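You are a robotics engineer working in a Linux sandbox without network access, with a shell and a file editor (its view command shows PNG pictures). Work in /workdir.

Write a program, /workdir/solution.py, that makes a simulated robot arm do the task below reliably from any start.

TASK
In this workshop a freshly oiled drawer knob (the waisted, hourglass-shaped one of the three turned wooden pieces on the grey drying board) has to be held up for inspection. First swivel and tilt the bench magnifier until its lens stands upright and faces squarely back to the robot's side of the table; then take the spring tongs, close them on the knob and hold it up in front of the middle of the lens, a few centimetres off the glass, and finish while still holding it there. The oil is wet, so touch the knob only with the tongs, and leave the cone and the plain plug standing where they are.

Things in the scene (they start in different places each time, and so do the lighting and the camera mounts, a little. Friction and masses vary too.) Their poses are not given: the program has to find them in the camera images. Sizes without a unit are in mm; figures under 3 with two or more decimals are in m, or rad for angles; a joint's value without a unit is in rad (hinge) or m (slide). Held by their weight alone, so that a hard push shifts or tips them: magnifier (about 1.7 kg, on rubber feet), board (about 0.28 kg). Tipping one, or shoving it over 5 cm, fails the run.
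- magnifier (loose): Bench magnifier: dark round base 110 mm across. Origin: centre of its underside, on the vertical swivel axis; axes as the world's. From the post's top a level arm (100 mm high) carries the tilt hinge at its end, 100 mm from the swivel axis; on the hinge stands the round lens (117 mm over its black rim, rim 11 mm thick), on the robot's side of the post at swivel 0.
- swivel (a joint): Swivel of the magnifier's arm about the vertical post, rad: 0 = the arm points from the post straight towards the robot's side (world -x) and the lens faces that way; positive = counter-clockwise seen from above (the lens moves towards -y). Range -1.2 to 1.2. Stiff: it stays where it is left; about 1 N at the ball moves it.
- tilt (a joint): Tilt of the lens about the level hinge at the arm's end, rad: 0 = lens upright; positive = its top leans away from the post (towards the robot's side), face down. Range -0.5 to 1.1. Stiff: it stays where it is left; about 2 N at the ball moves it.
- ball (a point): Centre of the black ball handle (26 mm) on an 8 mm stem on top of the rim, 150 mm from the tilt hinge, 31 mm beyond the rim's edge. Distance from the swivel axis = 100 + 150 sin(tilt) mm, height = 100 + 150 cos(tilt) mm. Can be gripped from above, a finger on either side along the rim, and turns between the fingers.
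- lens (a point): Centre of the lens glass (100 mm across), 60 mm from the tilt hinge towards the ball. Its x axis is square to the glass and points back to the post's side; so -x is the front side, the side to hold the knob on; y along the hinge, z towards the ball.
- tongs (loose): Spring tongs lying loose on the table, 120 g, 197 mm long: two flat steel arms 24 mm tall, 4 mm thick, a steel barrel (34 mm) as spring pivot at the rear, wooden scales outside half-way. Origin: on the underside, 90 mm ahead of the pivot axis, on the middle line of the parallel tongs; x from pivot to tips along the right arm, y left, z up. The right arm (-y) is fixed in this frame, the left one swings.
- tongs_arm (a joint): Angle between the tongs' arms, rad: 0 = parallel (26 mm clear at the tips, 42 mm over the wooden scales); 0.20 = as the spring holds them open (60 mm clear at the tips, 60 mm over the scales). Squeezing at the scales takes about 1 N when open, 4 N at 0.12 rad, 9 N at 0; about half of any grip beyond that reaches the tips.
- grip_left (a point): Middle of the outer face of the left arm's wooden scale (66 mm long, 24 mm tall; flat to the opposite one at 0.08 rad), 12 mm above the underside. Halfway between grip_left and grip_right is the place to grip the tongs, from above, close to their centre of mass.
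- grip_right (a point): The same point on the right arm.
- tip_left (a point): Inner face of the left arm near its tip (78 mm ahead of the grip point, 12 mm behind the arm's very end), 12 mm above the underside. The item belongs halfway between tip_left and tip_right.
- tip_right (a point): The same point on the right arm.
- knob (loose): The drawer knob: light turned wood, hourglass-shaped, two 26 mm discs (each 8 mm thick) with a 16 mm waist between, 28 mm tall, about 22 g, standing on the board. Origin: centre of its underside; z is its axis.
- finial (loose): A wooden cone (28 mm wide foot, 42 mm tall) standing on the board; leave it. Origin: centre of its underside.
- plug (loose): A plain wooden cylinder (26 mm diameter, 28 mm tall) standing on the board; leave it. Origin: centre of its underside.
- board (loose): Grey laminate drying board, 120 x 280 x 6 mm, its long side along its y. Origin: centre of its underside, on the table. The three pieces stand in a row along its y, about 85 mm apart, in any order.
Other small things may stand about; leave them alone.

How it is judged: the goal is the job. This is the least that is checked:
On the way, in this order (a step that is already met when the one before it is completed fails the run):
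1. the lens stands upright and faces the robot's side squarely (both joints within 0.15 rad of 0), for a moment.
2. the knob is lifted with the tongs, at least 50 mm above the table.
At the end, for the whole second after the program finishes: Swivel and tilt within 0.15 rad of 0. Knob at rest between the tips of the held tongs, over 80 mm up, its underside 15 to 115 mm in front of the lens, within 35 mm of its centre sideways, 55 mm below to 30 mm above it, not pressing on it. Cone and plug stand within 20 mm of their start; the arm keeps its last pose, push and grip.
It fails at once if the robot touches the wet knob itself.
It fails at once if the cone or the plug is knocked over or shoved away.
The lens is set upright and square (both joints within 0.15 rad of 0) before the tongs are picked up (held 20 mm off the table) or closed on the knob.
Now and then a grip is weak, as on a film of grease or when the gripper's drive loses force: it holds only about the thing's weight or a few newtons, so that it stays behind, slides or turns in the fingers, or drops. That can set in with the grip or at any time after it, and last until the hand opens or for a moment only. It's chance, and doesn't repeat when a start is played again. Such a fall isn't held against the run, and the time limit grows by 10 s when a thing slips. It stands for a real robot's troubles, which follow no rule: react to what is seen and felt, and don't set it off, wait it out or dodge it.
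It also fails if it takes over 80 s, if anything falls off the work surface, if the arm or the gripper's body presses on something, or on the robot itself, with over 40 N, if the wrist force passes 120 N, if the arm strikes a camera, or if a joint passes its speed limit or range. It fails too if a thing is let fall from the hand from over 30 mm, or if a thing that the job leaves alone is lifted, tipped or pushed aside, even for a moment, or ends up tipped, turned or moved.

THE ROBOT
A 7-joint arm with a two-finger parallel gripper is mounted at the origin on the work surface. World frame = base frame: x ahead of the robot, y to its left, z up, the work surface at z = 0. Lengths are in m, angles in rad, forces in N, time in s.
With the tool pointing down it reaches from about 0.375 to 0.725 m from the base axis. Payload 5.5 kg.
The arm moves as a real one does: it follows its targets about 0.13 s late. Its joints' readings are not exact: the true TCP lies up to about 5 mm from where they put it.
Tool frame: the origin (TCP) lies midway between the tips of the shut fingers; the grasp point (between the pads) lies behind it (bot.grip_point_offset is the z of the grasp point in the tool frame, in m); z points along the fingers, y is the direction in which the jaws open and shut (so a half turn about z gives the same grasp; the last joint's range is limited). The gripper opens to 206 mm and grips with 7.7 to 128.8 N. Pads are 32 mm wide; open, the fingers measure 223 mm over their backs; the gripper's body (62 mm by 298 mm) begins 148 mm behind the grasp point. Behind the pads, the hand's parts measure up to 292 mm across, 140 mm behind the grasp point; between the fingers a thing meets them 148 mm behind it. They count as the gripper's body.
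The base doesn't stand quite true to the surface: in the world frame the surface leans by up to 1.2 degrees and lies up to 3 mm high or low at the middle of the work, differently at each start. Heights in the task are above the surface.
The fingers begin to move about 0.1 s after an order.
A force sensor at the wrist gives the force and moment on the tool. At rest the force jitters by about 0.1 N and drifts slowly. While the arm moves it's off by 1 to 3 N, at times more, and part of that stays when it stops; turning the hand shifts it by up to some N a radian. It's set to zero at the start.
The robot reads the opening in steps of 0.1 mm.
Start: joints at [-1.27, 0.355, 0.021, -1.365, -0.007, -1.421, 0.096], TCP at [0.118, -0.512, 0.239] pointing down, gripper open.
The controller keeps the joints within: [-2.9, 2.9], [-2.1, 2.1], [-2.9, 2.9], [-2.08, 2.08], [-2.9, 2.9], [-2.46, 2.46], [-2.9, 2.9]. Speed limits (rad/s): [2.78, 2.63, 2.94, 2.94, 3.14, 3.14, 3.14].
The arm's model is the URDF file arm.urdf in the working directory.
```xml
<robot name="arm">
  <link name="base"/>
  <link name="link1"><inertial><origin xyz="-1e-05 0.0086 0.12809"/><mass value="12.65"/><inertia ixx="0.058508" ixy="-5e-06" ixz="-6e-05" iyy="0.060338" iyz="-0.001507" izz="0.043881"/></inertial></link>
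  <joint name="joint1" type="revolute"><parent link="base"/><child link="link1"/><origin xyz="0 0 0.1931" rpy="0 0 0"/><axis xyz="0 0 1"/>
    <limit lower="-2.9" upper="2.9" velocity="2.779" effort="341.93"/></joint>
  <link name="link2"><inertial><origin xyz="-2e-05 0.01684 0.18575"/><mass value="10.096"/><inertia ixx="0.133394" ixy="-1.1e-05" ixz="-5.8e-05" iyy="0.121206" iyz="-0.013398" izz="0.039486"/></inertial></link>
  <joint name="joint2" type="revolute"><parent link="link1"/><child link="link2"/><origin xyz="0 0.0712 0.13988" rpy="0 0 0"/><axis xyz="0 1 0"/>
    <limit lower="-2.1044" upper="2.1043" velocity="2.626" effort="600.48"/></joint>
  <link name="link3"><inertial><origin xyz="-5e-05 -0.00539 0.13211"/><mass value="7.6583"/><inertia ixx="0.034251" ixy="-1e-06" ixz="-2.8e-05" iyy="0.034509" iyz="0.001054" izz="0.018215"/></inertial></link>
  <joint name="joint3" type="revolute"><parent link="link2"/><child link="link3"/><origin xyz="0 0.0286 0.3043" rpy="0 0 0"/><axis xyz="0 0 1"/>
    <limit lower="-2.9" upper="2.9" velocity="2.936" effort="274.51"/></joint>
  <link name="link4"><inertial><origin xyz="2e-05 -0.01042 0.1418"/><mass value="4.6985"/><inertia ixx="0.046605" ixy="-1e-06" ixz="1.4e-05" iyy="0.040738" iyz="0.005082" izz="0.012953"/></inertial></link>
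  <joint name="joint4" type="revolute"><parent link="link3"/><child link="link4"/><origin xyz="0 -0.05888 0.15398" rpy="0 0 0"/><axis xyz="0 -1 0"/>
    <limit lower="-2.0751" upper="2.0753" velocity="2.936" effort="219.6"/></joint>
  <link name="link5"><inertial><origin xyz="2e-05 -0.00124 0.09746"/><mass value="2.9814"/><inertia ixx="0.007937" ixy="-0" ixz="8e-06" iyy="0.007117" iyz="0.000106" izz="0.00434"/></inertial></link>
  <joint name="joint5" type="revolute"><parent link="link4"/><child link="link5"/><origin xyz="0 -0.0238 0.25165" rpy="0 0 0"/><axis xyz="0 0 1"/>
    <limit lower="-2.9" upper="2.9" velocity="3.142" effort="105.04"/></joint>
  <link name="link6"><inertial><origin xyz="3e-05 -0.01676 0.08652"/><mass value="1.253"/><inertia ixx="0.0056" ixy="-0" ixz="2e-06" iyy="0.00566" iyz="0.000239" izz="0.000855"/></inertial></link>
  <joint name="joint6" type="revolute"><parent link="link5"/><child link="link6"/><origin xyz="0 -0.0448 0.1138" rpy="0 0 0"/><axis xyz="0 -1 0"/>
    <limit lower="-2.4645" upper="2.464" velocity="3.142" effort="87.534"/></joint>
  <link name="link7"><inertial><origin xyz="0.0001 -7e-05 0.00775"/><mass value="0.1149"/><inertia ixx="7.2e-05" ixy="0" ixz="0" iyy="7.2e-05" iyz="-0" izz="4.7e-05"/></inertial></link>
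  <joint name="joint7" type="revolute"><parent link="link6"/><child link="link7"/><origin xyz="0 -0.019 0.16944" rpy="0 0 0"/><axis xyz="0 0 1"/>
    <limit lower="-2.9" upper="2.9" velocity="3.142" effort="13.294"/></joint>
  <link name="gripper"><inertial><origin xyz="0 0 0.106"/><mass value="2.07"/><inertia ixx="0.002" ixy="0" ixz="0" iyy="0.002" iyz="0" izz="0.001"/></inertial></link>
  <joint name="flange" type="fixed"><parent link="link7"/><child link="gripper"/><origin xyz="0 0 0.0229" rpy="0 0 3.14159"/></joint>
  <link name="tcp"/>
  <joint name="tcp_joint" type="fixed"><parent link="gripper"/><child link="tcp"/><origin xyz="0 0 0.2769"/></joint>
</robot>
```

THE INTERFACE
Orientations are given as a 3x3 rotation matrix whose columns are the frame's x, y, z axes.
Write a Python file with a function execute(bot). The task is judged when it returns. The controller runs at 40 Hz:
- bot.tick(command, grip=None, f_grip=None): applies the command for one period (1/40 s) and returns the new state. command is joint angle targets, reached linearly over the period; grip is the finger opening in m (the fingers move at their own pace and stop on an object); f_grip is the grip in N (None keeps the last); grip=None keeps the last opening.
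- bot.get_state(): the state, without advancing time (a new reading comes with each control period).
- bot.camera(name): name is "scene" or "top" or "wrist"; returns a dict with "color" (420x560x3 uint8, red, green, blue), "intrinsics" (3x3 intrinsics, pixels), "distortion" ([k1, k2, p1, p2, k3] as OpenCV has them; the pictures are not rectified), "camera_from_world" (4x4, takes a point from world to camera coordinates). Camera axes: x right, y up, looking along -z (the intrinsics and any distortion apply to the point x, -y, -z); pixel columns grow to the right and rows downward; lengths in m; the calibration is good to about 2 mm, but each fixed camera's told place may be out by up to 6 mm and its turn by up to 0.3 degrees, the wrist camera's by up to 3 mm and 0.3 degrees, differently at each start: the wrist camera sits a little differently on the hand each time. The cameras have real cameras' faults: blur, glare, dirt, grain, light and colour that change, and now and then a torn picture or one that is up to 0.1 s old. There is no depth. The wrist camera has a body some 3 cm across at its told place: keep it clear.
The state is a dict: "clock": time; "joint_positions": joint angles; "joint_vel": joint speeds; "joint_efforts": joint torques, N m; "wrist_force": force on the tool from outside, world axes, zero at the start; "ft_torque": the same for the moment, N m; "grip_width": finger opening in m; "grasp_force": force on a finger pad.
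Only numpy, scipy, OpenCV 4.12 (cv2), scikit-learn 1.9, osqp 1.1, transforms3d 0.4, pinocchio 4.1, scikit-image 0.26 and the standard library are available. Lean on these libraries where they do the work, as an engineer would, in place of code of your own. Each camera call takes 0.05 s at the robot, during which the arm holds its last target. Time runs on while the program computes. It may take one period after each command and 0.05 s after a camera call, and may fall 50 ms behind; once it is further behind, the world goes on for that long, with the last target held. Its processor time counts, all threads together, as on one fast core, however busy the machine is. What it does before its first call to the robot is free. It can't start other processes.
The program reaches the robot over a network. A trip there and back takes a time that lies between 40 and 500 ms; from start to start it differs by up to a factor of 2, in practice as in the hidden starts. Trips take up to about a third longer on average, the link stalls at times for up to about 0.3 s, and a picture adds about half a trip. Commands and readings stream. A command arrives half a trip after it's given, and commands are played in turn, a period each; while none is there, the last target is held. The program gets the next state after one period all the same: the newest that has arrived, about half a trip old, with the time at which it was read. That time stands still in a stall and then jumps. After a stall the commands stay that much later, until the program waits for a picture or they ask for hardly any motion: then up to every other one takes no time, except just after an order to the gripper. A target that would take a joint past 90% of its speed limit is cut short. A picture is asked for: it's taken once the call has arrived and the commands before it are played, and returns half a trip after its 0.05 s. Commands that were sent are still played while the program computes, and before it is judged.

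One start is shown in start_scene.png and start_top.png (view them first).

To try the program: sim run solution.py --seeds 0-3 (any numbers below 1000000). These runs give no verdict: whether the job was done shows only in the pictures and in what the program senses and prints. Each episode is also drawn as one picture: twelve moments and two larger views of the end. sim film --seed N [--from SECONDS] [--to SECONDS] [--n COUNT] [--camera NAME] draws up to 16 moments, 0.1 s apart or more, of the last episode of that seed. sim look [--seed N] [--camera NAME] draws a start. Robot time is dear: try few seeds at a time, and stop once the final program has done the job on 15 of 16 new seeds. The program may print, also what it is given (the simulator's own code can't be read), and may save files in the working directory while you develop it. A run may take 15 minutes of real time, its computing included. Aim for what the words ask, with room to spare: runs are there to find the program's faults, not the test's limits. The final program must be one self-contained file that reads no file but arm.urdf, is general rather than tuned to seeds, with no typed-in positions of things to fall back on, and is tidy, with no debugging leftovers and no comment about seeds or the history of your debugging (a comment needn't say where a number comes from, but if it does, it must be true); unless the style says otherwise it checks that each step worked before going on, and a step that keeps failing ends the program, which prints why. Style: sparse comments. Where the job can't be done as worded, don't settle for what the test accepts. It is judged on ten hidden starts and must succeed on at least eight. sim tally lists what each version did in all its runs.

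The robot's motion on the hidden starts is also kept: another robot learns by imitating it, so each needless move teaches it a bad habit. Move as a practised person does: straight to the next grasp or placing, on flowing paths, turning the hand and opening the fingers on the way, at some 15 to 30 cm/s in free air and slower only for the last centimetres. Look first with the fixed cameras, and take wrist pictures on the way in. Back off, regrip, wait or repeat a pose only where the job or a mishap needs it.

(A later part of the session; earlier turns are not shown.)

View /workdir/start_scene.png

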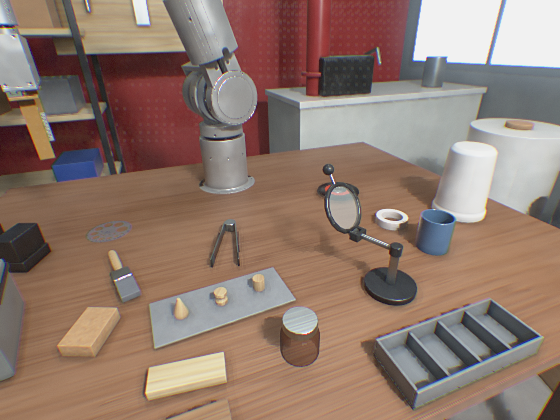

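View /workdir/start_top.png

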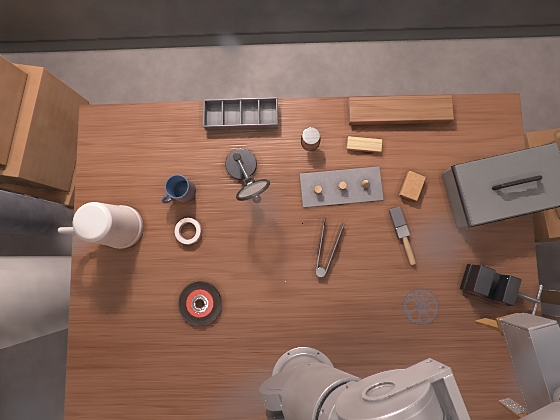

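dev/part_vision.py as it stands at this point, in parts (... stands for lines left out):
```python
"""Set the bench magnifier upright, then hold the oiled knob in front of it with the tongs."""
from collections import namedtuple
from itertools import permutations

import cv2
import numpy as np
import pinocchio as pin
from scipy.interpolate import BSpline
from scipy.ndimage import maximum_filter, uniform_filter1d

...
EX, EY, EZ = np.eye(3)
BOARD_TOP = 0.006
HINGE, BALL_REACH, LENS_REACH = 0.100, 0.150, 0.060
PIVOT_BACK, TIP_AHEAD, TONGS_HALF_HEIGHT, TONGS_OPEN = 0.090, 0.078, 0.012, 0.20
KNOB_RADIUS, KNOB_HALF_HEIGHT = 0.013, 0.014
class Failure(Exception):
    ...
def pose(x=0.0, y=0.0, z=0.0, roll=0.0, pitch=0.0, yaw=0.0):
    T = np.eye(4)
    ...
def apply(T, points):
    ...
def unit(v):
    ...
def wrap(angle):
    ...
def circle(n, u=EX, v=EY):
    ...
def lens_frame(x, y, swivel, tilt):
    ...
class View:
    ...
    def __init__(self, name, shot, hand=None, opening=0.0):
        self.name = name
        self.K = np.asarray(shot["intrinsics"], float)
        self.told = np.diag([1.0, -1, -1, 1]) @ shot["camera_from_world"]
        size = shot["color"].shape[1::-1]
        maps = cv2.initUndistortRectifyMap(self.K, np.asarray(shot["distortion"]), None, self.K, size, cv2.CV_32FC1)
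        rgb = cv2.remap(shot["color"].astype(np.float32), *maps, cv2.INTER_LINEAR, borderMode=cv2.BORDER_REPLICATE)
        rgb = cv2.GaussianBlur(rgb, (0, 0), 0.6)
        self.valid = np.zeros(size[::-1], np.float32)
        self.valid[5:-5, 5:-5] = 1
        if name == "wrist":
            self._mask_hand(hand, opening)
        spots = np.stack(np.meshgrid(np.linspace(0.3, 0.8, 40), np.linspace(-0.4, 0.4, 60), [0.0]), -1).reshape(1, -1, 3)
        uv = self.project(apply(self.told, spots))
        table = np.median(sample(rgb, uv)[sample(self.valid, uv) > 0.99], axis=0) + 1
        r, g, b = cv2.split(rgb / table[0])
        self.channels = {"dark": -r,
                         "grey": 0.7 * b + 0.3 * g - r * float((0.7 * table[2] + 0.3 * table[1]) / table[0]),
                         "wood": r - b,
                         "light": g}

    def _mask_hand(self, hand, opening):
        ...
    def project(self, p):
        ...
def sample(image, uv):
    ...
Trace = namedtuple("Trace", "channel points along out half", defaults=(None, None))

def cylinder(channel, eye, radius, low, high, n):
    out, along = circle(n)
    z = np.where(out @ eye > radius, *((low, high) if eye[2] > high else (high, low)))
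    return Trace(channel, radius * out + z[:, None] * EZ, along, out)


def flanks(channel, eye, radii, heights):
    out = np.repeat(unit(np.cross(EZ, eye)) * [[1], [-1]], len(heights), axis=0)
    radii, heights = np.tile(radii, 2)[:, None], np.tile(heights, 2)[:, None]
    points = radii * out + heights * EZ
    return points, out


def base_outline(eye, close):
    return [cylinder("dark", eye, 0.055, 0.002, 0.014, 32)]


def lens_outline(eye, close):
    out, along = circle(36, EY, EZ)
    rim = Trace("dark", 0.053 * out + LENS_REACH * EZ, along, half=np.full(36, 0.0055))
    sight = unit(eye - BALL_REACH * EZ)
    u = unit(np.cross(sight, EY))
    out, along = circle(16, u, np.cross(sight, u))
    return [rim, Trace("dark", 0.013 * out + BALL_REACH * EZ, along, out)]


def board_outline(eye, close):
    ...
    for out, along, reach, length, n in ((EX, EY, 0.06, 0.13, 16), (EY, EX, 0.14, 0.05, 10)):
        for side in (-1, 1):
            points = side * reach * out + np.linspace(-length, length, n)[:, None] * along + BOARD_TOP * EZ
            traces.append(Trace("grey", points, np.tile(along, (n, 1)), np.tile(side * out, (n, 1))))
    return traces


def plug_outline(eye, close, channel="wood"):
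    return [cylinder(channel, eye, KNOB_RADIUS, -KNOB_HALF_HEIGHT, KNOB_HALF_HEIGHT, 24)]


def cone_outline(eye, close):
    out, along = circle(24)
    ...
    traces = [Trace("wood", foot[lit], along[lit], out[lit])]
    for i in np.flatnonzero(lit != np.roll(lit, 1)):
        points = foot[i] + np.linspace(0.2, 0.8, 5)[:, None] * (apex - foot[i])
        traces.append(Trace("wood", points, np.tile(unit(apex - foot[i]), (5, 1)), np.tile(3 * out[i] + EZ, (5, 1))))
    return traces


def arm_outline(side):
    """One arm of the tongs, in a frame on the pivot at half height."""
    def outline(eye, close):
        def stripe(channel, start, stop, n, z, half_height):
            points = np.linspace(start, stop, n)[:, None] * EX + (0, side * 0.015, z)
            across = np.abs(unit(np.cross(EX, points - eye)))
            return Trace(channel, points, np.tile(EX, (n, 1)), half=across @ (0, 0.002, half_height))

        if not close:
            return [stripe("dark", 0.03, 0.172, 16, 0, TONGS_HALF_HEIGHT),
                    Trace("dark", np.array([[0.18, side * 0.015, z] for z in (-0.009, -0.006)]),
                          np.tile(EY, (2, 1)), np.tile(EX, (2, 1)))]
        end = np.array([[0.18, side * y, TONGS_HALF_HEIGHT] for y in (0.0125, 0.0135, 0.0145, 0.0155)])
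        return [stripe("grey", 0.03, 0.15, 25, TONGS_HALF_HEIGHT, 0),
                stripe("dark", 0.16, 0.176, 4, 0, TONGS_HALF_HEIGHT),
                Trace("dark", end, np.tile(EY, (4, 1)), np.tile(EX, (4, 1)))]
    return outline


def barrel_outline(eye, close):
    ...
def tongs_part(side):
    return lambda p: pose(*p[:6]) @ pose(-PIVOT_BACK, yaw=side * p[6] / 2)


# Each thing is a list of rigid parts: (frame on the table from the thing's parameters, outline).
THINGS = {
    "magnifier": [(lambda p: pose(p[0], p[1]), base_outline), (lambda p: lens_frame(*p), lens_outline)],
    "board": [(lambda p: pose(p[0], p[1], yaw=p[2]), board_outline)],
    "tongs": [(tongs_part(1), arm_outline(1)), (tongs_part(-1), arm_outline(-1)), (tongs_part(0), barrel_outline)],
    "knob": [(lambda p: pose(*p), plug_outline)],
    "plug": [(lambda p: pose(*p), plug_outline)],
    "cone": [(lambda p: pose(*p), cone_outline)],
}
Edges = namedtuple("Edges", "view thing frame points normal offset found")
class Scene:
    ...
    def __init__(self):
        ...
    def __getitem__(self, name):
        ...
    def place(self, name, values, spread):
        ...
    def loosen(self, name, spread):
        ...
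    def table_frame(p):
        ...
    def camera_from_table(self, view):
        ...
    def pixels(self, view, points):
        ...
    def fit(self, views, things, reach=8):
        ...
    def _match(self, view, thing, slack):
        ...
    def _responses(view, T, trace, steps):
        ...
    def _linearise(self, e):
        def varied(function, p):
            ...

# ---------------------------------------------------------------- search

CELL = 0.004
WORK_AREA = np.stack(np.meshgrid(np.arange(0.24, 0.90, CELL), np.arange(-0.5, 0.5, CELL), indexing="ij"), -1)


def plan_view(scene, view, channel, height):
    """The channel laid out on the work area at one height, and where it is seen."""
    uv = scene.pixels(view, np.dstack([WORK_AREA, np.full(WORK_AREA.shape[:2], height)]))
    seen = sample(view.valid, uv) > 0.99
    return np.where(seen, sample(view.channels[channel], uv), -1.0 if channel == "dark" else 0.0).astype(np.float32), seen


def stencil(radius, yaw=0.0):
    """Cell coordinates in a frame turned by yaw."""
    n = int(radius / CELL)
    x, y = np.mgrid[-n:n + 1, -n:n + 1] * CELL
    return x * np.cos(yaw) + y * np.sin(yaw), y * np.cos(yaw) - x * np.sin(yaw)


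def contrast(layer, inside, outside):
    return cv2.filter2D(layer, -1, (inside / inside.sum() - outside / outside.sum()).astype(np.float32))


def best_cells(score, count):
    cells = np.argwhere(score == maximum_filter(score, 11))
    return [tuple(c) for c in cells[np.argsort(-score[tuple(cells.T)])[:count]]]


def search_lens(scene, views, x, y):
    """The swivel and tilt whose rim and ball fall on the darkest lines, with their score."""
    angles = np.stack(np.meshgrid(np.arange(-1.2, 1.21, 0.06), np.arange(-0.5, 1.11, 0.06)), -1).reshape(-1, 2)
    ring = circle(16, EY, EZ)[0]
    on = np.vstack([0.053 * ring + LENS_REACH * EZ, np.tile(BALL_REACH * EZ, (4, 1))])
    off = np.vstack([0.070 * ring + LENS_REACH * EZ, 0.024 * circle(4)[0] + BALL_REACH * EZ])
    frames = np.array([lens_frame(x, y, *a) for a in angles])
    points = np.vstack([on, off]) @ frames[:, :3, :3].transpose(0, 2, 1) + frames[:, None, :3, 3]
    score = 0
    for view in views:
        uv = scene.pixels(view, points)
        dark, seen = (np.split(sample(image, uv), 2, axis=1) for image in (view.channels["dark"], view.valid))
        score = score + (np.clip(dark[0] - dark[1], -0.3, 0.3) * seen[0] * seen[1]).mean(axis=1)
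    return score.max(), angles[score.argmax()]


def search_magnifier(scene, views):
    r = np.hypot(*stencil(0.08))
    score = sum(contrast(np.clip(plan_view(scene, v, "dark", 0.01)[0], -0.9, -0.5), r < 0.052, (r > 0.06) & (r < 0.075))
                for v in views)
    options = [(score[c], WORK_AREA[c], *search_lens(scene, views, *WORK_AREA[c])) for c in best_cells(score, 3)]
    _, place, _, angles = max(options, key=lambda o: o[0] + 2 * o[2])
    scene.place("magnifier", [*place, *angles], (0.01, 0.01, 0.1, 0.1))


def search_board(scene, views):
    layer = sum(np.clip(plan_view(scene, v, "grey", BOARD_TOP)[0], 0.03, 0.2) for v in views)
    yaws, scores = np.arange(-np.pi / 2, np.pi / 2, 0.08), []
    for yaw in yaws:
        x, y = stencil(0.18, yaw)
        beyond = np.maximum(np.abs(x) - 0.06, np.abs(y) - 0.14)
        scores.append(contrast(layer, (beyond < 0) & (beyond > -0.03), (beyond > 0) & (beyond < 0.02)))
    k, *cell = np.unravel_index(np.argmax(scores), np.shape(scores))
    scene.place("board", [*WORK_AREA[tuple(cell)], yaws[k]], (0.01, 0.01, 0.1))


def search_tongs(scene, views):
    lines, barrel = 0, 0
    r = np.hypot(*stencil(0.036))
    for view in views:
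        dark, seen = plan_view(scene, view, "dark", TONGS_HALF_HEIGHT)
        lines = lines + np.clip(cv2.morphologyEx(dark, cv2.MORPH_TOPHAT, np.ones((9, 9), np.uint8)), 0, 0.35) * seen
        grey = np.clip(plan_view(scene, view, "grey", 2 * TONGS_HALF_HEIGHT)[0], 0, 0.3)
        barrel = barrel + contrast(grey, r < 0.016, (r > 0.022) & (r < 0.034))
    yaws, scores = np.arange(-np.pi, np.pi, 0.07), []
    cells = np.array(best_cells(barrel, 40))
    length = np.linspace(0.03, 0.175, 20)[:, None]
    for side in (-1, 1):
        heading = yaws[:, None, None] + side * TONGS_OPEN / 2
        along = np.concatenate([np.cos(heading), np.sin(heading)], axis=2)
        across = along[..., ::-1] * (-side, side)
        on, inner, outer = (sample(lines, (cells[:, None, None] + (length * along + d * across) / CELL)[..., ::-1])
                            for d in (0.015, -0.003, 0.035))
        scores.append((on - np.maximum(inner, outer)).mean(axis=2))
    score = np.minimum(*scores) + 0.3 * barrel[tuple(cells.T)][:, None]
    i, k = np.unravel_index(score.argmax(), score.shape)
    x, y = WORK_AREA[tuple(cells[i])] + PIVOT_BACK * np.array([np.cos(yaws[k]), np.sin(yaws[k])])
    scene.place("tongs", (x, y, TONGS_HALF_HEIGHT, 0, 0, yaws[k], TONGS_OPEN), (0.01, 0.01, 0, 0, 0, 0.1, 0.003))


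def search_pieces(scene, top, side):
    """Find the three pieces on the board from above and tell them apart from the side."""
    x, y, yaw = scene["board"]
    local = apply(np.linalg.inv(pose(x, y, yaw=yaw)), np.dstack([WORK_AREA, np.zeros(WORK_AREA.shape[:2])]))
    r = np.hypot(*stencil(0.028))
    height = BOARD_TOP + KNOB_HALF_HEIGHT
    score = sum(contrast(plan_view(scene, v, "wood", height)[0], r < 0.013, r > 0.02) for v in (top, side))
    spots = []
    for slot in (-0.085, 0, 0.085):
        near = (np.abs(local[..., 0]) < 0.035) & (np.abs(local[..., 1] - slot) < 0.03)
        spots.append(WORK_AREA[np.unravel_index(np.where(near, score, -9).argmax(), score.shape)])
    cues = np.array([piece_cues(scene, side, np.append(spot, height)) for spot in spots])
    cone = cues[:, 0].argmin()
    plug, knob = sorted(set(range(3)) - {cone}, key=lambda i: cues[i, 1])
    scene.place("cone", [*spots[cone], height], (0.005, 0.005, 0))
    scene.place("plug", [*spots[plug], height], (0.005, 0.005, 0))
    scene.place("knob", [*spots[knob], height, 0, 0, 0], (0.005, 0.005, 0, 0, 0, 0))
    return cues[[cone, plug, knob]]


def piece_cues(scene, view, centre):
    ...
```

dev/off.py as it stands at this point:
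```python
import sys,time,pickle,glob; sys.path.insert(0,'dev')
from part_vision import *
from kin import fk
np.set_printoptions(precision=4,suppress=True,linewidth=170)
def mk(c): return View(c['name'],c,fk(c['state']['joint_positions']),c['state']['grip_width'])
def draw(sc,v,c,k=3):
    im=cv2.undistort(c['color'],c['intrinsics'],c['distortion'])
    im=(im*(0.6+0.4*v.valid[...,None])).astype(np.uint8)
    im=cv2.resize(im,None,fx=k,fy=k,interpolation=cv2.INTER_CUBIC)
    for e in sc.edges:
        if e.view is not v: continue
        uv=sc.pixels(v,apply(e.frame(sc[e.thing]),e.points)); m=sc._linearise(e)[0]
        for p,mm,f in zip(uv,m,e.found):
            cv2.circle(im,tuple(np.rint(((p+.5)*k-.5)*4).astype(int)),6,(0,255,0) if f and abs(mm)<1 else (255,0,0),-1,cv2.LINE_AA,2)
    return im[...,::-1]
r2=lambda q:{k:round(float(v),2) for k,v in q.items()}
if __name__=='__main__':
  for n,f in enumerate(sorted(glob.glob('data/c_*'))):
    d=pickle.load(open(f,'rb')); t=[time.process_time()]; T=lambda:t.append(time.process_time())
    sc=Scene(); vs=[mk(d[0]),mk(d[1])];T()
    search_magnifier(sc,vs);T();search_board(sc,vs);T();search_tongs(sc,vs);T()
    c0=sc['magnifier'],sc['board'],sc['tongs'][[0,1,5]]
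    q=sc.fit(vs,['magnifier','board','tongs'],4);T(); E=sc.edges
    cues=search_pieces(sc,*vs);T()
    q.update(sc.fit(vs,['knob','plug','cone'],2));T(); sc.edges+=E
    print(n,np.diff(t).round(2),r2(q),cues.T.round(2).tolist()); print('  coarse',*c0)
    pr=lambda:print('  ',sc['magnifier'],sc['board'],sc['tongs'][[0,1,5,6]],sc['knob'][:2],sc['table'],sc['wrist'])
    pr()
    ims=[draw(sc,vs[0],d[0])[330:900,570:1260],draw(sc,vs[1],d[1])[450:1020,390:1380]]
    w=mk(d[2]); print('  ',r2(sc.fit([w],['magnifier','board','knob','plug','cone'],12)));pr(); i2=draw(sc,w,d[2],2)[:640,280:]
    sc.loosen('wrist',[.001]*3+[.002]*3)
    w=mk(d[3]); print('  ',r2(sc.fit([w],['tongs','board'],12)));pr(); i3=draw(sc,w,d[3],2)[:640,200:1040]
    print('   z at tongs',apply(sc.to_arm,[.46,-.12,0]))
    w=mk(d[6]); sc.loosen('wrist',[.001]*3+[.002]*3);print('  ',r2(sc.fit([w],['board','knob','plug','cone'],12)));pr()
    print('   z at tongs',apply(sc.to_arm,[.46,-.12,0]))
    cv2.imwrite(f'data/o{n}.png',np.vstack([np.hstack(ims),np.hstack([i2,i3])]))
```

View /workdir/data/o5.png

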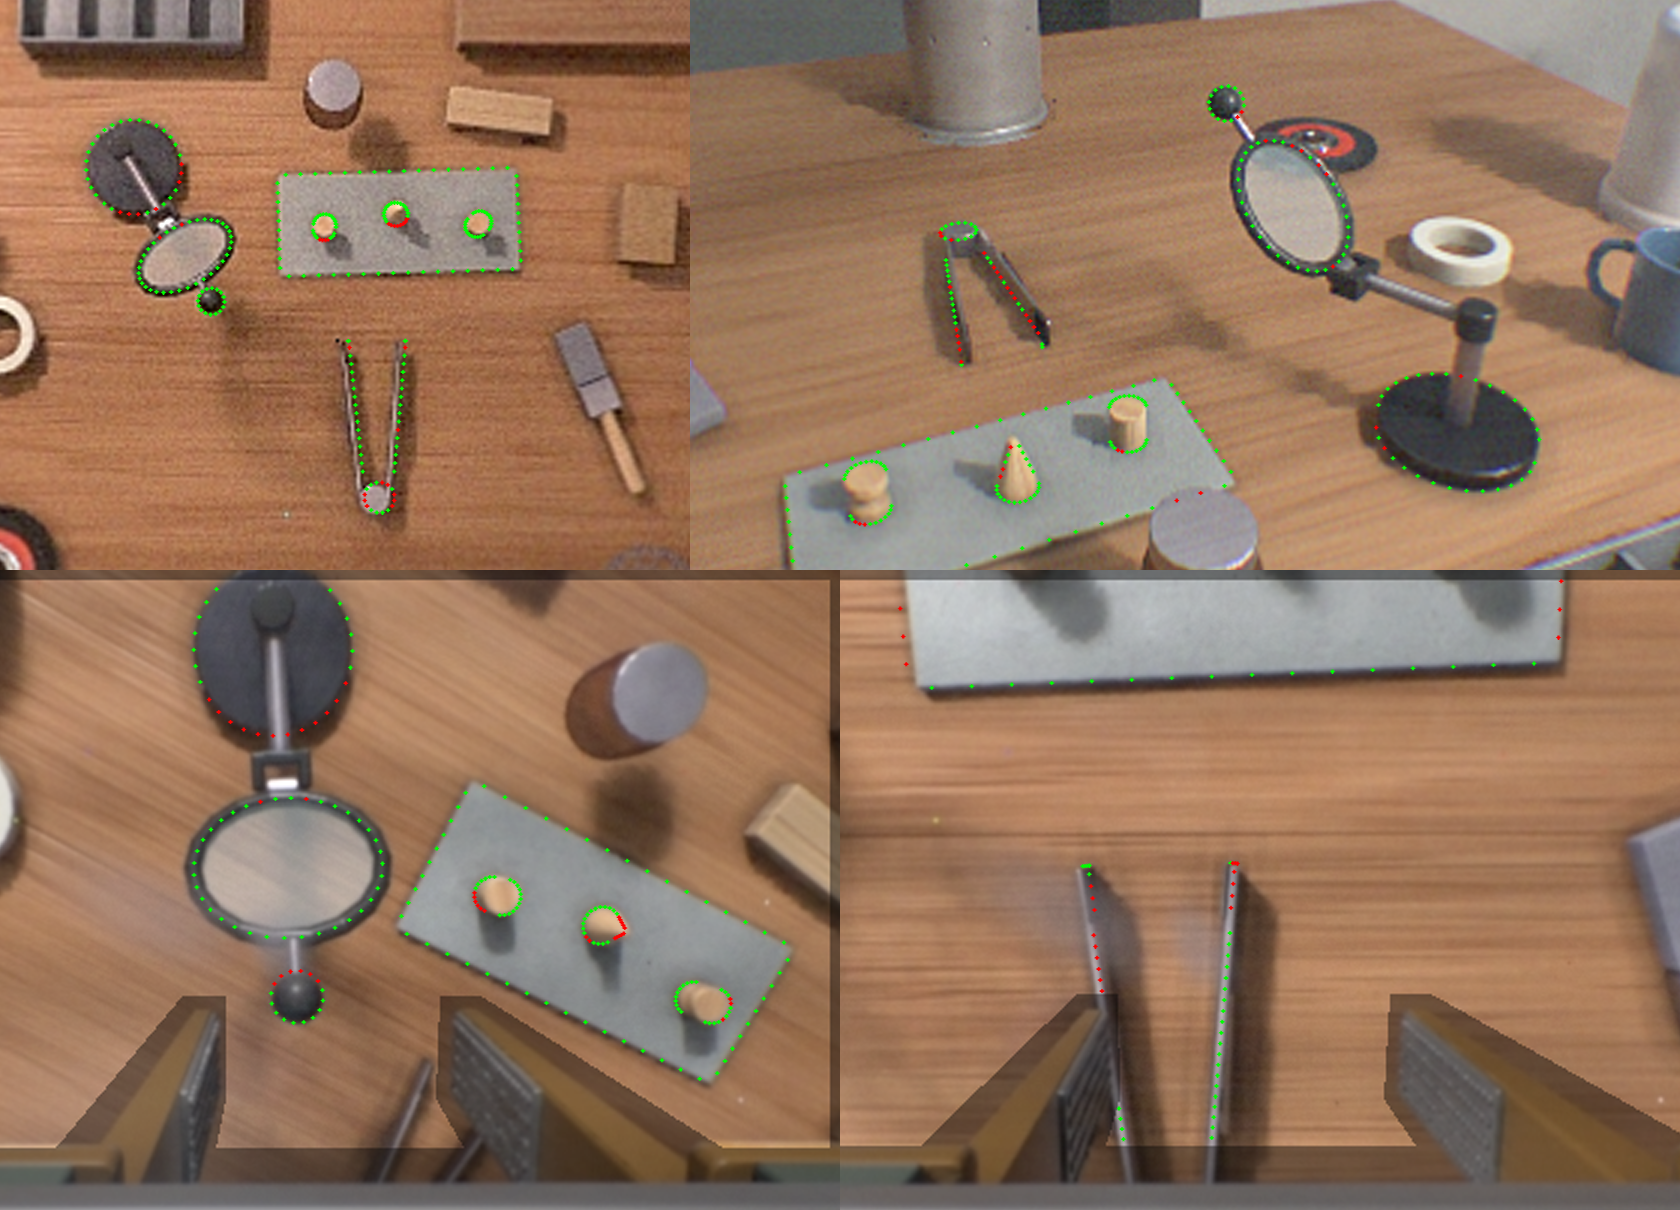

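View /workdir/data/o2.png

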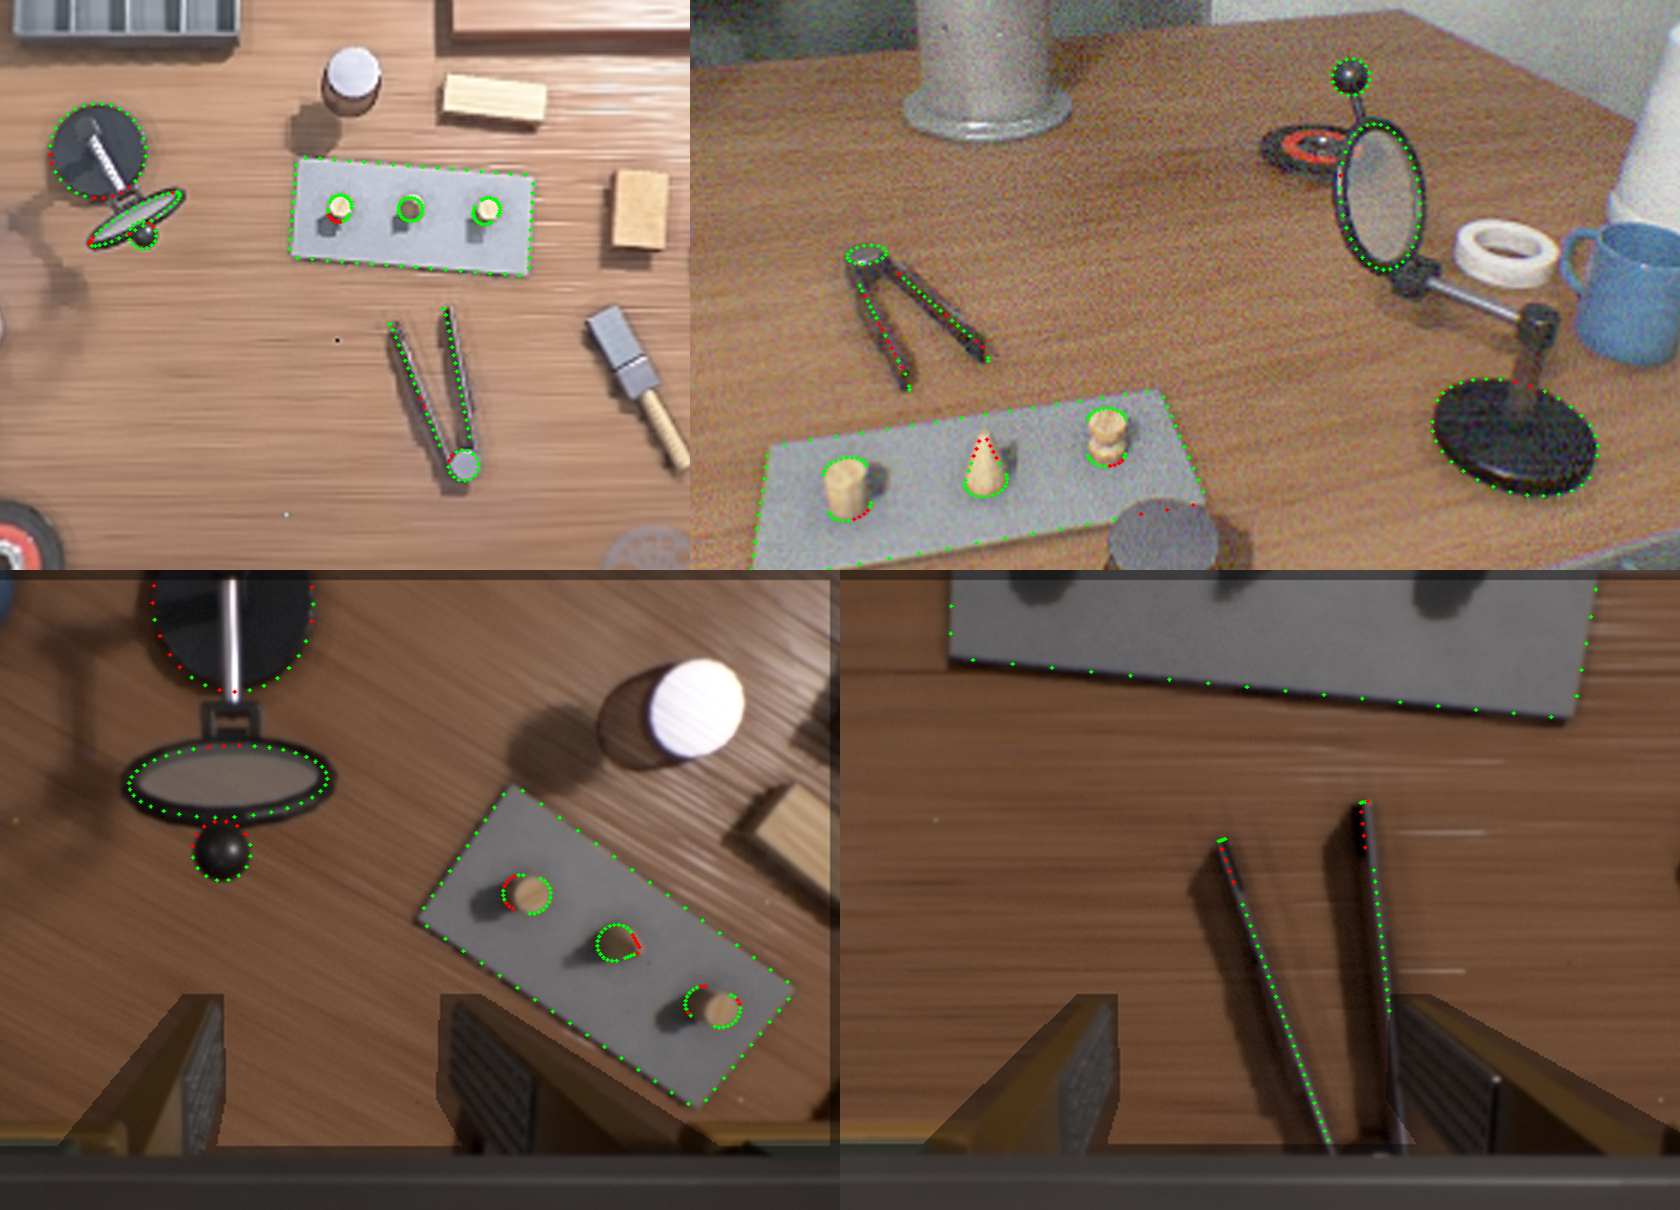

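```bash
cd /workdir; python3 - <<'E'
import re
s=open('dev/part_vision.py').read()
def rep(a,b):
    global s
    assert s.count(a)==1,(s.count(a),a); s=s.replace(a,b)
def between(a,b,new):
    global s
    i=s.index(a); j=s.index(b,i) if b else len(s); s=s[:i]+new+s[j:]
rep('from itertools import permutations\n','')
rep('''                         "wood": r - b,
                         "light": g}''','''                         "steel": 0.8 * b - r,
                         "wood": r - b,
                         "pale": np.maximum(np.minimum(r - b, g - float(table[1] / table[0])), 0),
                         "light": g}''')
between('def flanks','def base_outline','')
rep('cylinder("dark", eye, 0.055','cylinder("steel", eye, 0.055')
rep('Trace("dark", 0.053 * out + LENS_REACH * EZ, along, half=np.full(36, 0.0055))','Trace("dark", 0.054 * out + LENS_REACH * EZ, along, half=np.full(36, 0.005))')
between('def plug_outline','def arm_outline','''def spool_outline(eye, close):
    from_above = close and abs(eye[2]) > 2 * np.hypot(*eye[:2])
    if from_above:
        top = np.sign(eye[2]) * KNOB_HALF_HEIGHT
        return [cylinder("pale", eye, KNOB_RADIUS, top, top, 24)]
    return [cylinder("pale" if close else "wood", eye, KNOB_RADIUS, -KNOB_HALF_HEIGHT, KNOB_HALF_HEIGHT, 16)]


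def cone_outline(eye, close):
    out, along = circle(16)
    foot = 0.014 * out - KNOB_HALF_HEIGHT * EZ
    seen = ((3 * out + EZ) * (eye - foot)).sum(axis=1) > 0
    return [Trace("wood", foot[seen], along[seen], out[seen])]


''')
s=s.replace('plug_outline','spool_outline')
rep('''stripe("dark", 0.03, 0.172, 16, 0, TONGS_HALF_HEIGHT),
                    Trace("dark",''','''stripe("steel", 0.03, 0.172, 16, 0, TONGS_HALF_HEIGHT),
                    Trace("steel",''')
rep('''        return [stripe("grey", 0.03, 0.15, 25, TONGS_HALF_HEIGHT, 0),
                stripe("dark", 0.16, 0.176, 4, 0, TONGS_HALF_HEIGHT),
''','''        return [stripe("grey", 0.03, 0.155, 26, TONGS_HALF_HEIGHT, 0),
''')
between('def search_lens','def search_pieces','''def search_lens(scene, views, x, y):
    """The swivel and tilt whose rim and ball fall on the darkest lines, with their score."""
    swivels, tilts = np.arange(-1.2, 1.21, 0.06), np.arange(-0.5, 1.11, 0.06)
    ring = circle(16, EY, EZ)[0]
    on = np.vstack([0.054 * ring + LENS_REACH * EZ, np.tile(BALL_REACH * EZ, (4, 1))])
    off = np.vstack([0.070 * ring + LENS_REACH * EZ, 0.024 * circle(4)[0] + BALL_REACH * EZ])
    tilted = np.array([apply(lens_frame(0, 0, 0, tilt), np.vstack([on, off])) for tilt in tilts])
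    points = np.array([apply(pose(x, y, yaw=swivel), tilted) for swivel in swivels])
    score = 0
    for view in views:
        uv = scene.pixels(view, points)
        dark, seen = (np.split(sample(image, uv), 2, axis=2) for image in (view.channels["dark"], view.valid))
        score = score + (np.clip(dark[0] - dark[1], -0.3, 0.3) * seen[0] * seen[1]).mean(axis=2)
    i, k = np.unravel_index(score.argmax(), score.shape)
    return score[i, k], (swivels[i], tilts[k])


def search_magnifier(scene, views):
    r = np.hypot(*stencil(0.08))
    layer = sum(np.clip(plan_view(scene, v, "dark", 0.01), -0.9, -0.5) for v in views)
    score = contrast(layer, r < 0.052, (r > 0.06) & (r < 0.075))
    options = [(score[c], WORK_AREA[c], *search_lens(scene, views, *WORK_AREA[c])) for c in best_cells(score, 3)]
    _, place, _, angles = max(options, key=lambda o: o[0] + 2 * o[2])
    scene.place("magnifier", [*place, *angles], (0.01, 0.01, 0.1, 0.1))


def search_board(scene, views):
    layer = cv2.pyrDown(sum(np.clip(plan_view(scene, v, "grey", BOARD_TOP), 0.03, 0.2) for v in views))
    yaws, scores = np.arange(-np.pi / 2, np.pi / 2, 0.12), []
    for yaw in yaws:
        x, y = stencil(0.18, yaw, 2 * CELL)
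        beyond = np.maximum(np.abs(x) - 0.06, np.abs(y) - 0.14)
        scores.append(contrast(layer, (beyond < 0) & (beyond > -0.03), (beyond > 0) & (beyond < 0.02)))
    k, i, j = np.unravel_index(np.argmax(scores), np.shape(scores))
    scene.place("board", [*WORK_AREA[2 * i, 2 * j], yaws[k]], (0.01, 0.01, 0.1))


def search_tongs(scene, views):
    """Lay the tongs where two steel stripes run out from a grey disc."""
    lines, barrel = 0, 0
    r = np.hypot(*stencil(0.036))
    for view in views:
        steel = plan_view(scene, view, "steel", TONGS_HALF_HEIGHT)
        lines = lines + np.clip(cv2.morphologyEx(steel, cv2.MORPH_TOPHAT, np.ones((9, 9), np.uint8)), 0, 0.35)
        grey = np.clip(plan_view(scene, view, "grey", 2 * TONGS_HALF_HEIGHT), 0, 0.3)
        barrel = barrel + contrast(grey, r < 0.016, (r > 0.022) & (r < 0.034))
    peaks = np.array(best_cells(barrel, 25))
    cells = (peaks[:, None] + np.mgrid[-1:2, -1:2].reshape(2, -1).T * 1.5).reshape(-1, 2).astype(np.float32)
    yaws, scores = np.arange(-np.pi, np.pi, 0.06), []
    length = np.linspace(0.04, 0.17, 8)[:, None]
    for side in (-1, 1):
        heading = yaws[:, None, None] + side * TONGS_OPEN / 2
        along = np.concatenate([np.cos(heading), np.sin(heading)], axis=2)
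        across = along[..., ::-1] * (-side, side)
        on, inner, outer = (sample(lines, (cells[:, None, None] + np.float32((length * along + d * across) / CELL))[..., ::-1])
                            for d in (0.015, -0.003, 0.035))
        scores.append((on - np.maximum(inner, outer)).mean(axis=2))
    score = np.minimum(*scores) + 0.3 * np.repeat(barrel[tuple(peaks.T)], 9)[:, None]
    i, k = np.unravel_index(score.argmax(), score.shape)
    x, y = WORK_AREA[0, 0] + CELL * cells[i] + PIVOT_BACK * np.array([np.cos(yaws[k]), np.sin(yaws[k])])
    scene.place("tongs", (x, y, TONGS_HALF_HEIGHT, 0, 0, yaws[k], TONGS_OPEN), (0.01, 0.01, 0, 0, 0, 0.1, 0.002))
    return np.sort(score.reshape(len(peaks),-1).max(axis=1))[::-1][:3]


''')
between('def plan_view','def contrast','''def plan_view(scene, view, channel, height):
    """The channel laid out on the work area at one height; what is hidden counts as bare table."""
    uv = scene.pixels(view, np.dstack([WORK_AREA, np.full(WORK_AREA.shape[:2], height)]))
    layer, seen = sample(view.channels[channel], uv), sample(view.valid, uv) > 0.99
    layer[~seen] = np.median(layer[seen][::7])
    return layer


def stencil(radius, yaw=0.0, cell=CELL):
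    """Cell coordinates in a frame turned by yaw."""
    n = int(radius / cell)
    x, y = np.mgrid[-n:n + 1, -n:n + 1] * cell
    return x * np.cos(yaw) + y * np.sin(yaw), y * np.cos(yaw) - x * np.sin(yaw)


''')
rep('plan_view(scene, v, "wood", height)[0]','plan_view(scene, v, "wood", height)')
open('dev/part_vision.py','w').write(s)
s=open('dev/off.py').read()
rep("search_tongs(sc,vs);T()","print(search_tongs(sc,vs));T()")
rep("cues.T.round(2).tolist()","cues.T.round(2).ravel()")
rep("    w=mk(d[3]);","    sc.loosen('tongs',[.004,.004,0,0,0,.04,0]); w=mk(d[3]);")
open('dev/off.py','w').write(s)
E
OMP_NUM_THREADS=1 python3 dev/off.py | cut -c1-190
```

```text
[0.5302 0.2137 0.2014]
0 [0.08 0.1  0.25 0.12 0.16 0.07 0.06] {'magnifier': 0.86, 'board': 0.97, 'tongs': 0.9, 'knob': 0.81, 'plug': 0.75, 'cone': 1.0} [0.15 0.39 0.37 0.   0.   0.26]
  coarse [0.72  0.196 0.42  0.7  ] [ 0.664  -0.116  -0.0108] [ 0.4497 -0.0553 -0.0816]
   [0.7271 0.1917 0.4052 0.7171] [ 0.6684 -0.1175  0.0077] [ 0.4479 -0.0552 -0.0891  0.2014] [ 0.6585 -0.1165] [ 0.0015  0.0119 -0.0002] [0. 0. 0. 0. 0. 0.]
   {'magnifier': 0.74, 'board': 1.0, 'knob': 0.79, 'plug': 0.62, 'cone': 0.8}
   [0.7264 0.1918 0.4081 0.7216] [ 0.6688 -0.1179  0.01  ] [ 0.4484 -0.0562 -0.0865  0.2014] [ 0.6598 -0.1173] [ 0.0015  0.0128 -0.0011] [ 0.0016  0.0003  0.0001  0.0034  0.0012 -0.0054]
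   {'tongs': 0.98, 'board': 1.0}
   [0.7264 0.1914 0.4077 0.7212] [ 0.6689 -0.1181  0.0086] [ 0.4464 -0.0551 -0.083   0.2018] [ 0.6598 -0.1175] [ 0.0017  0.0125 -0.0006] [ 0.0018  0.0003 -0.0009  0.0037 -0.0001 -0.0046]
   z at tongs [ 0.4613 -0.1217  0.0008]
   {'board': 0.77, 'knob': 0.96, 'plug': 0.93, 'cone': 0.85}
   [0.7269 0.1915 0.4068 0.7212] [ 0.6691 -0.1188  0.008 ] [ 0.4467 -0.0555 -0.0841  0.2017] [ 0.66   -0.1175] [ 0.0013  0.0132 -0.0007] [ 0.0008  0.0014 -0.0024  0.0047  0.0009 -0.0061]
   z at tongs [ 0.4606 -0.1216  0.0017]
[0.521  0.202  0.1597]
1 [0.06 0.12 0.33 0.15 0.16 0.07 0.06] {'magnifier': 0.89, 'board': 0.98, 'tongs': 0.89, 'knob': 0.78, 'plug': 0.75, 'cone': 0.92} [0.1  0.46 0.5  0.   0.   0.33]
  coarse [0.72  0.244 0.48  0.52 ] [ 0.664  -0.156   0.1092] [ 0.446  -0.1659 -0.0216]
   [0.7243 0.2429 0.4918 0.5197] [ 0.6661 -0.1586  0.0644] [ 0.4446 -0.1635  0.0075  0.2007] [ 0.6703 -0.2468] [-0.0002  0.0126 -0.0101] [0. 0. 0. 0. 0. 0.]
   {'magnifier': 0.75, 'board': 1.0, 'knob': 0.5, 'plug': 0.5, 'cone': 0.92}
   [0.7246 0.2434 0.4955 0.5236] [ 0.6673 -0.1595  0.0646] [ 0.4456 -0.1643  0.0089  0.2007] [ 0.6715 -0.247 ] [-0.0005  0.0134 -0.0113] [ 0.0025 -0.001  -0.0005  0.0037  0.0017 -0.0029]
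   {'tongs': 0.98, 'board': 1.0}
   [0.7254 0.2431 0.4938 0.5259] [ 0.668  -0.1594  0.0622] [ 0.4486 -0.1633  0.008   0.2035] [ 0.6721 -0.2468] [ 0.0001  0.014  -0.0093] [ 0.0015 -0.0011 -0.0015  0.0017  0.0004 -0.0031]
   z at tongs [ 0.4621 -0.1216 -0.0013]
   {'board': 1.0, 'knob': 0.94, 'plug': 0.5, 'cone': 0.69}
   [0.7258 0.243  0.492  0.5255] [ 0.668  -0.1603  0.0618] [ 0.4486 -0.1639  0.0072  0.2035] [ 0.6729 -0.2473] [-0.0002  0.0153 -0.009 ] [ 0.001  -0.0009 -0.0025  0.0016 -0.0001 -0.0041]
   z at tongs [ 0.4619 -0.1212 -0.0008]
[0.3864 0.1597 0.1243]
2 [0.04 0.09 0.27 0.15 0.18 0.07 0.07] {'magnifier': 0.88, 'board': 0.97, 'tongs': 0.89, 'knob': 0.81, 'plug': 0.91, 'cone': 1.0} [0.1  0.37 0.43 0.01 0.   0.23]
  coarse [0.732 0.236 0.54  0.4  ] [ 0.656  -0.132  -0.1308] [ 0.4499 -0.1585  0.2184]
   [0.7351 0.2344 0.516  0.4095] [ 0.6533 -0.1322 -0.0903] [ 0.4506 -0.1576  0.2699  0.1993] [ 0.6606 -0.0464] [-0.002   0.0163 -0.0061] [0. 0. 0. 0. 0. 0.]
   {'magnifier': 0.79, 'board': 1.0, 'knob': 1.0, 'plug': 0.5, 'cone': 0.92}
   [0.7355 0.2355 0.5179 0.4161] [ 0.6542 -0.1326 -0.0911] [ 0.4516 -0.1582  0.2716  0.1994] [ 0.6621 -0.0465] [-0.0029  0.0176 -0.0068] [ 0.0024 -0.002   0.0009  0.0046  0.0011 -0.0039]
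   {'tongs': 0.96, 'board': 1.0}
   [0.7356 0.235  0.5173 0.4171] [ 0.6545 -0.133  -0.092 ] [ 0.4517 -0.1604  0.2499  0.2016] [ 0.6623 -0.0469] [-0.0027  0.0176 -0.0061] [ 0.0021 -0.0024  0.0002  0.0042  0.0005 -0.0035]
   z at tongs [ 0.464  -0.1223 -0.0063]
   {'board': 1.0, 'knob': 0.96, 'plug': 0.71, 'cone': 0.75}
   [0.736  0.2349 0.5173 0.4172] [ 0.6544 -0.1335 -0.0917] [ 0.4516 -0.161   0.2501  0.2017] [ 0.6626 -0.047 ] [-0.0028  0.0178 -0.0059] [ 0.0012 -0.0022  0.0001  0.0043  0.0017 -0.0026]
   z at tongs [ 0.4636 -0.1219 -0.0067]
[0.4349 0.1708 0.1304]
3 [0.04 0.1  0.28 0.14 0.18 0.07 0.07] {'magnifier': 0.91, 'board': 0.96, 'tongs': 0.94, 'knob': 0.84, 'plug': 0.81, 'cone': 1.0} [0.12 0.44 0.45 0.   0.   0.25]
  coarse [0.704 0.188 0.66  0.46 ] [ 0.656  -0.124  -0.0108] [ 0.4436 -0.1212  0.0984]
   [0.7045 0.1898 0.6423 0.4348] [ 0.655  -0.126   0.0508] [ 0.4362 -0.1147  0.059   0.2005] [ 0.6529 -0.0398] [-0.0014  0.001  -0.0217] [0. 0. 0. 0. 0. 0.]
   {'magnifier': 0.8, 'board': 1.0, 'knob': 0.92, 'plug': 0.96, 'cone': 0.83}
   [0.7046 0.19   0.6407 0.4387] [ 0.6552 -0.1263  0.049 ] [ 0.4365 -0.1155  0.0604  0.2006] [ 0.654  -0.0399] [-0.0019  0.0039 -0.0225] [ 0.0021 -0.0004  0.0002  0.0038  0.0004 -0.0034]
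   {'tongs': 0.94, 'board': 1.0}
   [0.7048 0.1897 0.6401 0.4391] [ 0.6555 -0.1265  0.0473] [ 0.4347 -0.1149  0.0607  0.2012] [ 0.6543 -0.0401] [-0.0019  0.0042 -0.0222] [ 0.0018 -0.0009 -0.      0.0033 -0.0004 -0.0026]
   z at tongs [ 0.4622 -0.1217 -0.0048]
   {'board': 1.0, 'knob': 0.96, 'plug': 0.83, 'cone': 0.92}
   [0.705  0.1897 0.6399 0.4395] [ 0.6555 -0.1268  0.0466] [ 0.4347 -0.1151  0.0602  0.2013] [ 0.6545 -0.0399] [-0.0021  0.0044 -0.0219] [ 0.0011 -0.0005 -0.0002  0.0035  0.002  -0.0029]
   z at tongs [ 0.4617 -0.122  -0.0049]
[0.5562 0.2336 0.1772]
4 [0.04 0.09 0.26 0.14 0.16 0.06 0.06] {'magnifier': 0.86, 'board': 0.98, 'tongs': 0.96, 'knob': 0.78, 'plug': 0.84, 'cone': 1.0} [0.1  0.33 0.38 0.   0.   0.21]
  coarse [0.732 0.212 0.42  0.64 ] [ 0.648  -0.1     0.1092] [ 0.436  -0.1459 -0.0216]
   [0.7374 0.2124 0.4329 0.632 ] [ 0.6507 -0.1023  0.0754] [ 0.445  -0.1464 -0.0083  0.2013] [ 0.6552 -0.0987] [-0.0002 -0.0041  0.0074] [0. 0. 0. 0. 0. 0.]
   {'magnifier': 0.67, 'board': 1.0, 'knob': 0.92, 'plug': 0.56, 'cone': 1.0}
   [0.7377 0.213  0.4365 0.6387] [ 0.6517 -0.103   0.0768] [ 0.4464 -0.1476 -0.0058  0.2013] [ 0.6574 -0.0994] [-0.0006 -0.0034  0.0069] [ 0.0033 -0.0022  0.      0.0037  0.0022 -0.0055]
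   {'tongs': 0.93, 'board': 1.0}
   [0.7385 0.2124 0.4361 0.6403] [ 0.6527 -0.1033  0.0754] [ 0.4456 -0.1469 -0.0027  0.2023] [ 0.6583 -0.0998] [-0.0004 -0.0031  0.0076] [ 0.0021 -0.0028 -0.0005  0.0029  0.0013 -0.005 ]
   z at tongs [ 0.464  -0.1225  0.0004]
   {'board': 1.0, 'knob': 0.96, 'plug': 0.75, 'cone': 0.85}
   [0.739  0.2125 0.4342 0.6408] [ 0.653  -0.1043  0.0746] [ 0.4459 -0.1476 -0.0037  0.2024] [ 0.6588 -0.1   ] [-0.0008 -0.0018  0.0082] [ 0.0011 -0.0019 -0.0015  0.0027  0.0018 -0.0059]
   z at tongs [ 0.463  -0.1221  0.0008]
[0.3941 0.1353 0.1228]
5 [0.03 0.08 0.23 0.14 0.15 0.06 0.03] {'magnifier': 0.85, 'board': 0.98, 'tongs': 0.75, 'knob': 0.94, 'plug': 0.84, 'cone': 0.76} [0.14 0.31 0.45 0.   0.   0.19]
  coarse [0.72  0.192 0.54  0.76 ] [ 0.656  -0.116  -0.0108] [ 0.4299 -0.0865  0.0384]
   [0.7209 0.1973 0.554  0.7858] [ 0.6597 -0.1129  0.0424] [ 0.4319 -0.0847  0.0192  0.2011] [ 0.6556 -0.2033] [-0.0001  0.0015  0.0088] [0. 0. 0. 0. 0. 0.]
   {'magnifier': 0.79, 'board': 1.0, 'knob': 0.56, 'plug': 0.92, 'cone': 0.92}
   [0.7217 0.1979 0.5581 0.7885] [ 0.6605 -0.1128  0.0415] [ 0.4329 -0.0848  0.0195  0.2011] [ 0.6563 -0.2032] [0.0001 0.0025 0.0079] [ 0.0027 -0.0016 -0.0025  0.003   0.0008 -0.0009]
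   {'tongs': 0.95, 'board': 1.0}
   [0.7221 0.198  0.5559 0.7894] [ 0.6608 -0.1125  0.0397] [ 0.4323 -0.0821  0.0296  0.2032] [ 0.6565 -0.2028] [0.0005 0.0033 0.0096] [ 0.0026 -0.0012 -0.0035  0.0015 -0.0007 -0.001 ]
   z at tongs [ 0.4624 -0.1224  0.004 ]
   {'board': 1.0, 'knob': 0.88, 'plug': 0.79, 'cone': 0.75}
   [0.7225 0.198  0.5573 0.7898] [ 0.6609 -0.1131  0.038 ] [ 0.4325 -0.0826  0.0284  0.2035] [ 0.6572 -0.2028] [0.0004 0.0026 0.0097] [ 0.0009 -0.0004 -0.0031  0.0024  0.004  -0.0026]
   z at tongs [ 0.4617 -0.1224  0.0036]
[0.5769 0.219  0.1319]
6 [0.05 0.11 0.33 0.17 0.17 0.06 0.06] {'magnifier': 0.9, 'board': 1.0, 'tongs': 0.87, 'knob': 0.84, 'plug': 0.84, 'cone': 1.0} [0.16 0.41 0.46 0.   0.   0.09]
  coarse [0.712 0.196 0.48  0.64 ] [ 0.672  -0.148  -0.0108] [ 0.4525 -0.0313  0.2784]
   [0.7132 0.1968 0.4438 0.6316] [ 0.6659 -0.1444 -0.043 ] [ 0.4529 -0.0287  0.2929  0.2014] [ 0.6686 -0.1459] [-0.0014  0.0129 -0.0082] [0. 0. 0. 0. 0. 0.]
   {'magnifier': 0.75, 'board': 0.98, 'knob': 0.62, 'plug': 0.92, 'cone': 0.67}
   [0.7133 0.1957 0.4398 0.6363] [ 0.6655 -0.1457 -0.0437] [ 0.4525 -0.0302  0.2933  0.2014] [ 0.6688 -0.1469] [-0.002   0.0141 -0.0096] [ 0.0027  0.0017  0.0003  0.0015  0.003  -0.0005]
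   {'tongs': 0.95, 'board': 1.0}
   [0.713  0.1955 0.439  0.637 ] [ 0.6653 -0.1461 -0.0441] [ 0.4519 -0.0303  0.296   0.2021] [ 0.6685 -0.1472] [-0.0019  0.0145 -0.0092] [0.0032 0.001  0.0001 0.0009 0.0023 0.    ]
   z at tongs [ 0.4594 -0.1241 -0.0044]
   {'board': 1.0, 'knob': 0.83, 'plug': 0.71, 'cone': 0.83}
   [0.7131 0.1954 0.4392 0.6382] [ 0.6653 -0.1463 -0.0449] [ 0.452  -0.0304  0.2959  0.2023] [ 0.6688 -0.1472] [-0.0019  0.0145 -0.0086] [ 0.0026  0.0011  0.0005  0.0001  0.0047 -0.0003]
   z at tongs [ 0.4588 -0.1242 -0.0047]
[0.2102 0.1123 0.1059]
7 [0.04 0.09 0.29 0.12 0.22 0.08 0.07] {'magnifier': 0.93, 'board': 0.97, 'tongs': 0.94, 'knob': 0.84, 'plug': 0.94, 'cone': 0.92} [0.04 0.34 0.31 0.   0.   0.28]
  coarse [0.716 0.256 0.78  0.58 ] [ 0.656  -0.1    -0.0108] [0.4356 0.0108 0.0984]
   [0.7209 0.2512 0.7873 0.522 ] [ 0.6526 -0.0983  0.0123] [0.4388 0.0116 0.1632 0.2009] [ 0.6449 -0.1822] [-0.0022 -0.0018  0.01  ] [0. 0. 0. 0. 0. 0.]
   {'magnifier': 0.84, 'board': 1.0, 'knob': 0.56, 'plug': 1.0, 'cone': 0.81}
   [0.7206 0.2508 0.7879 0.5244] [ 0.6533 -0.0994  0.0129] [0.4391 0.0102 0.1648 0.2009] [ 0.6456 -0.183 ] [-0.0027 -0.0007  0.0091] [ 0.0033  0.0003  0.001   0.0027  0.0017 -0.0031]
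   {'tongs': 0.93, 'board': 1.0}
   [0.7215 0.2495 0.7876 0.5233] [ 0.6544 -0.1002  0.0127] [0.4394 0.0075 0.1531 0.2012] [ 0.6466 -0.1838] [-0.0022 -0.0013  0.009 ] [ 0.002  -0.     -0.0009  0.0038 -0.0006 -0.003 ]
   z at tongs [ 0.4616 -0.1217 -0.0006]
   {'board': 1.0, 'knob': 0.96, 'plug': 0.75, 'cone': 0.46}
   [0.7219 0.2497 0.7846 0.5219] [ 0.6547 -0.1009  0.0137] [0.4397 0.0069 0.1533 0.2007] [ 0.6466 -0.1844] [-0.0027  0.0004  0.0091] [ 0.0023  0.0011 -0.0019  0.0041 -0.0028 -0.0022]
   z at tongs [ 0.4607 -0.1215 -0.0004]
```

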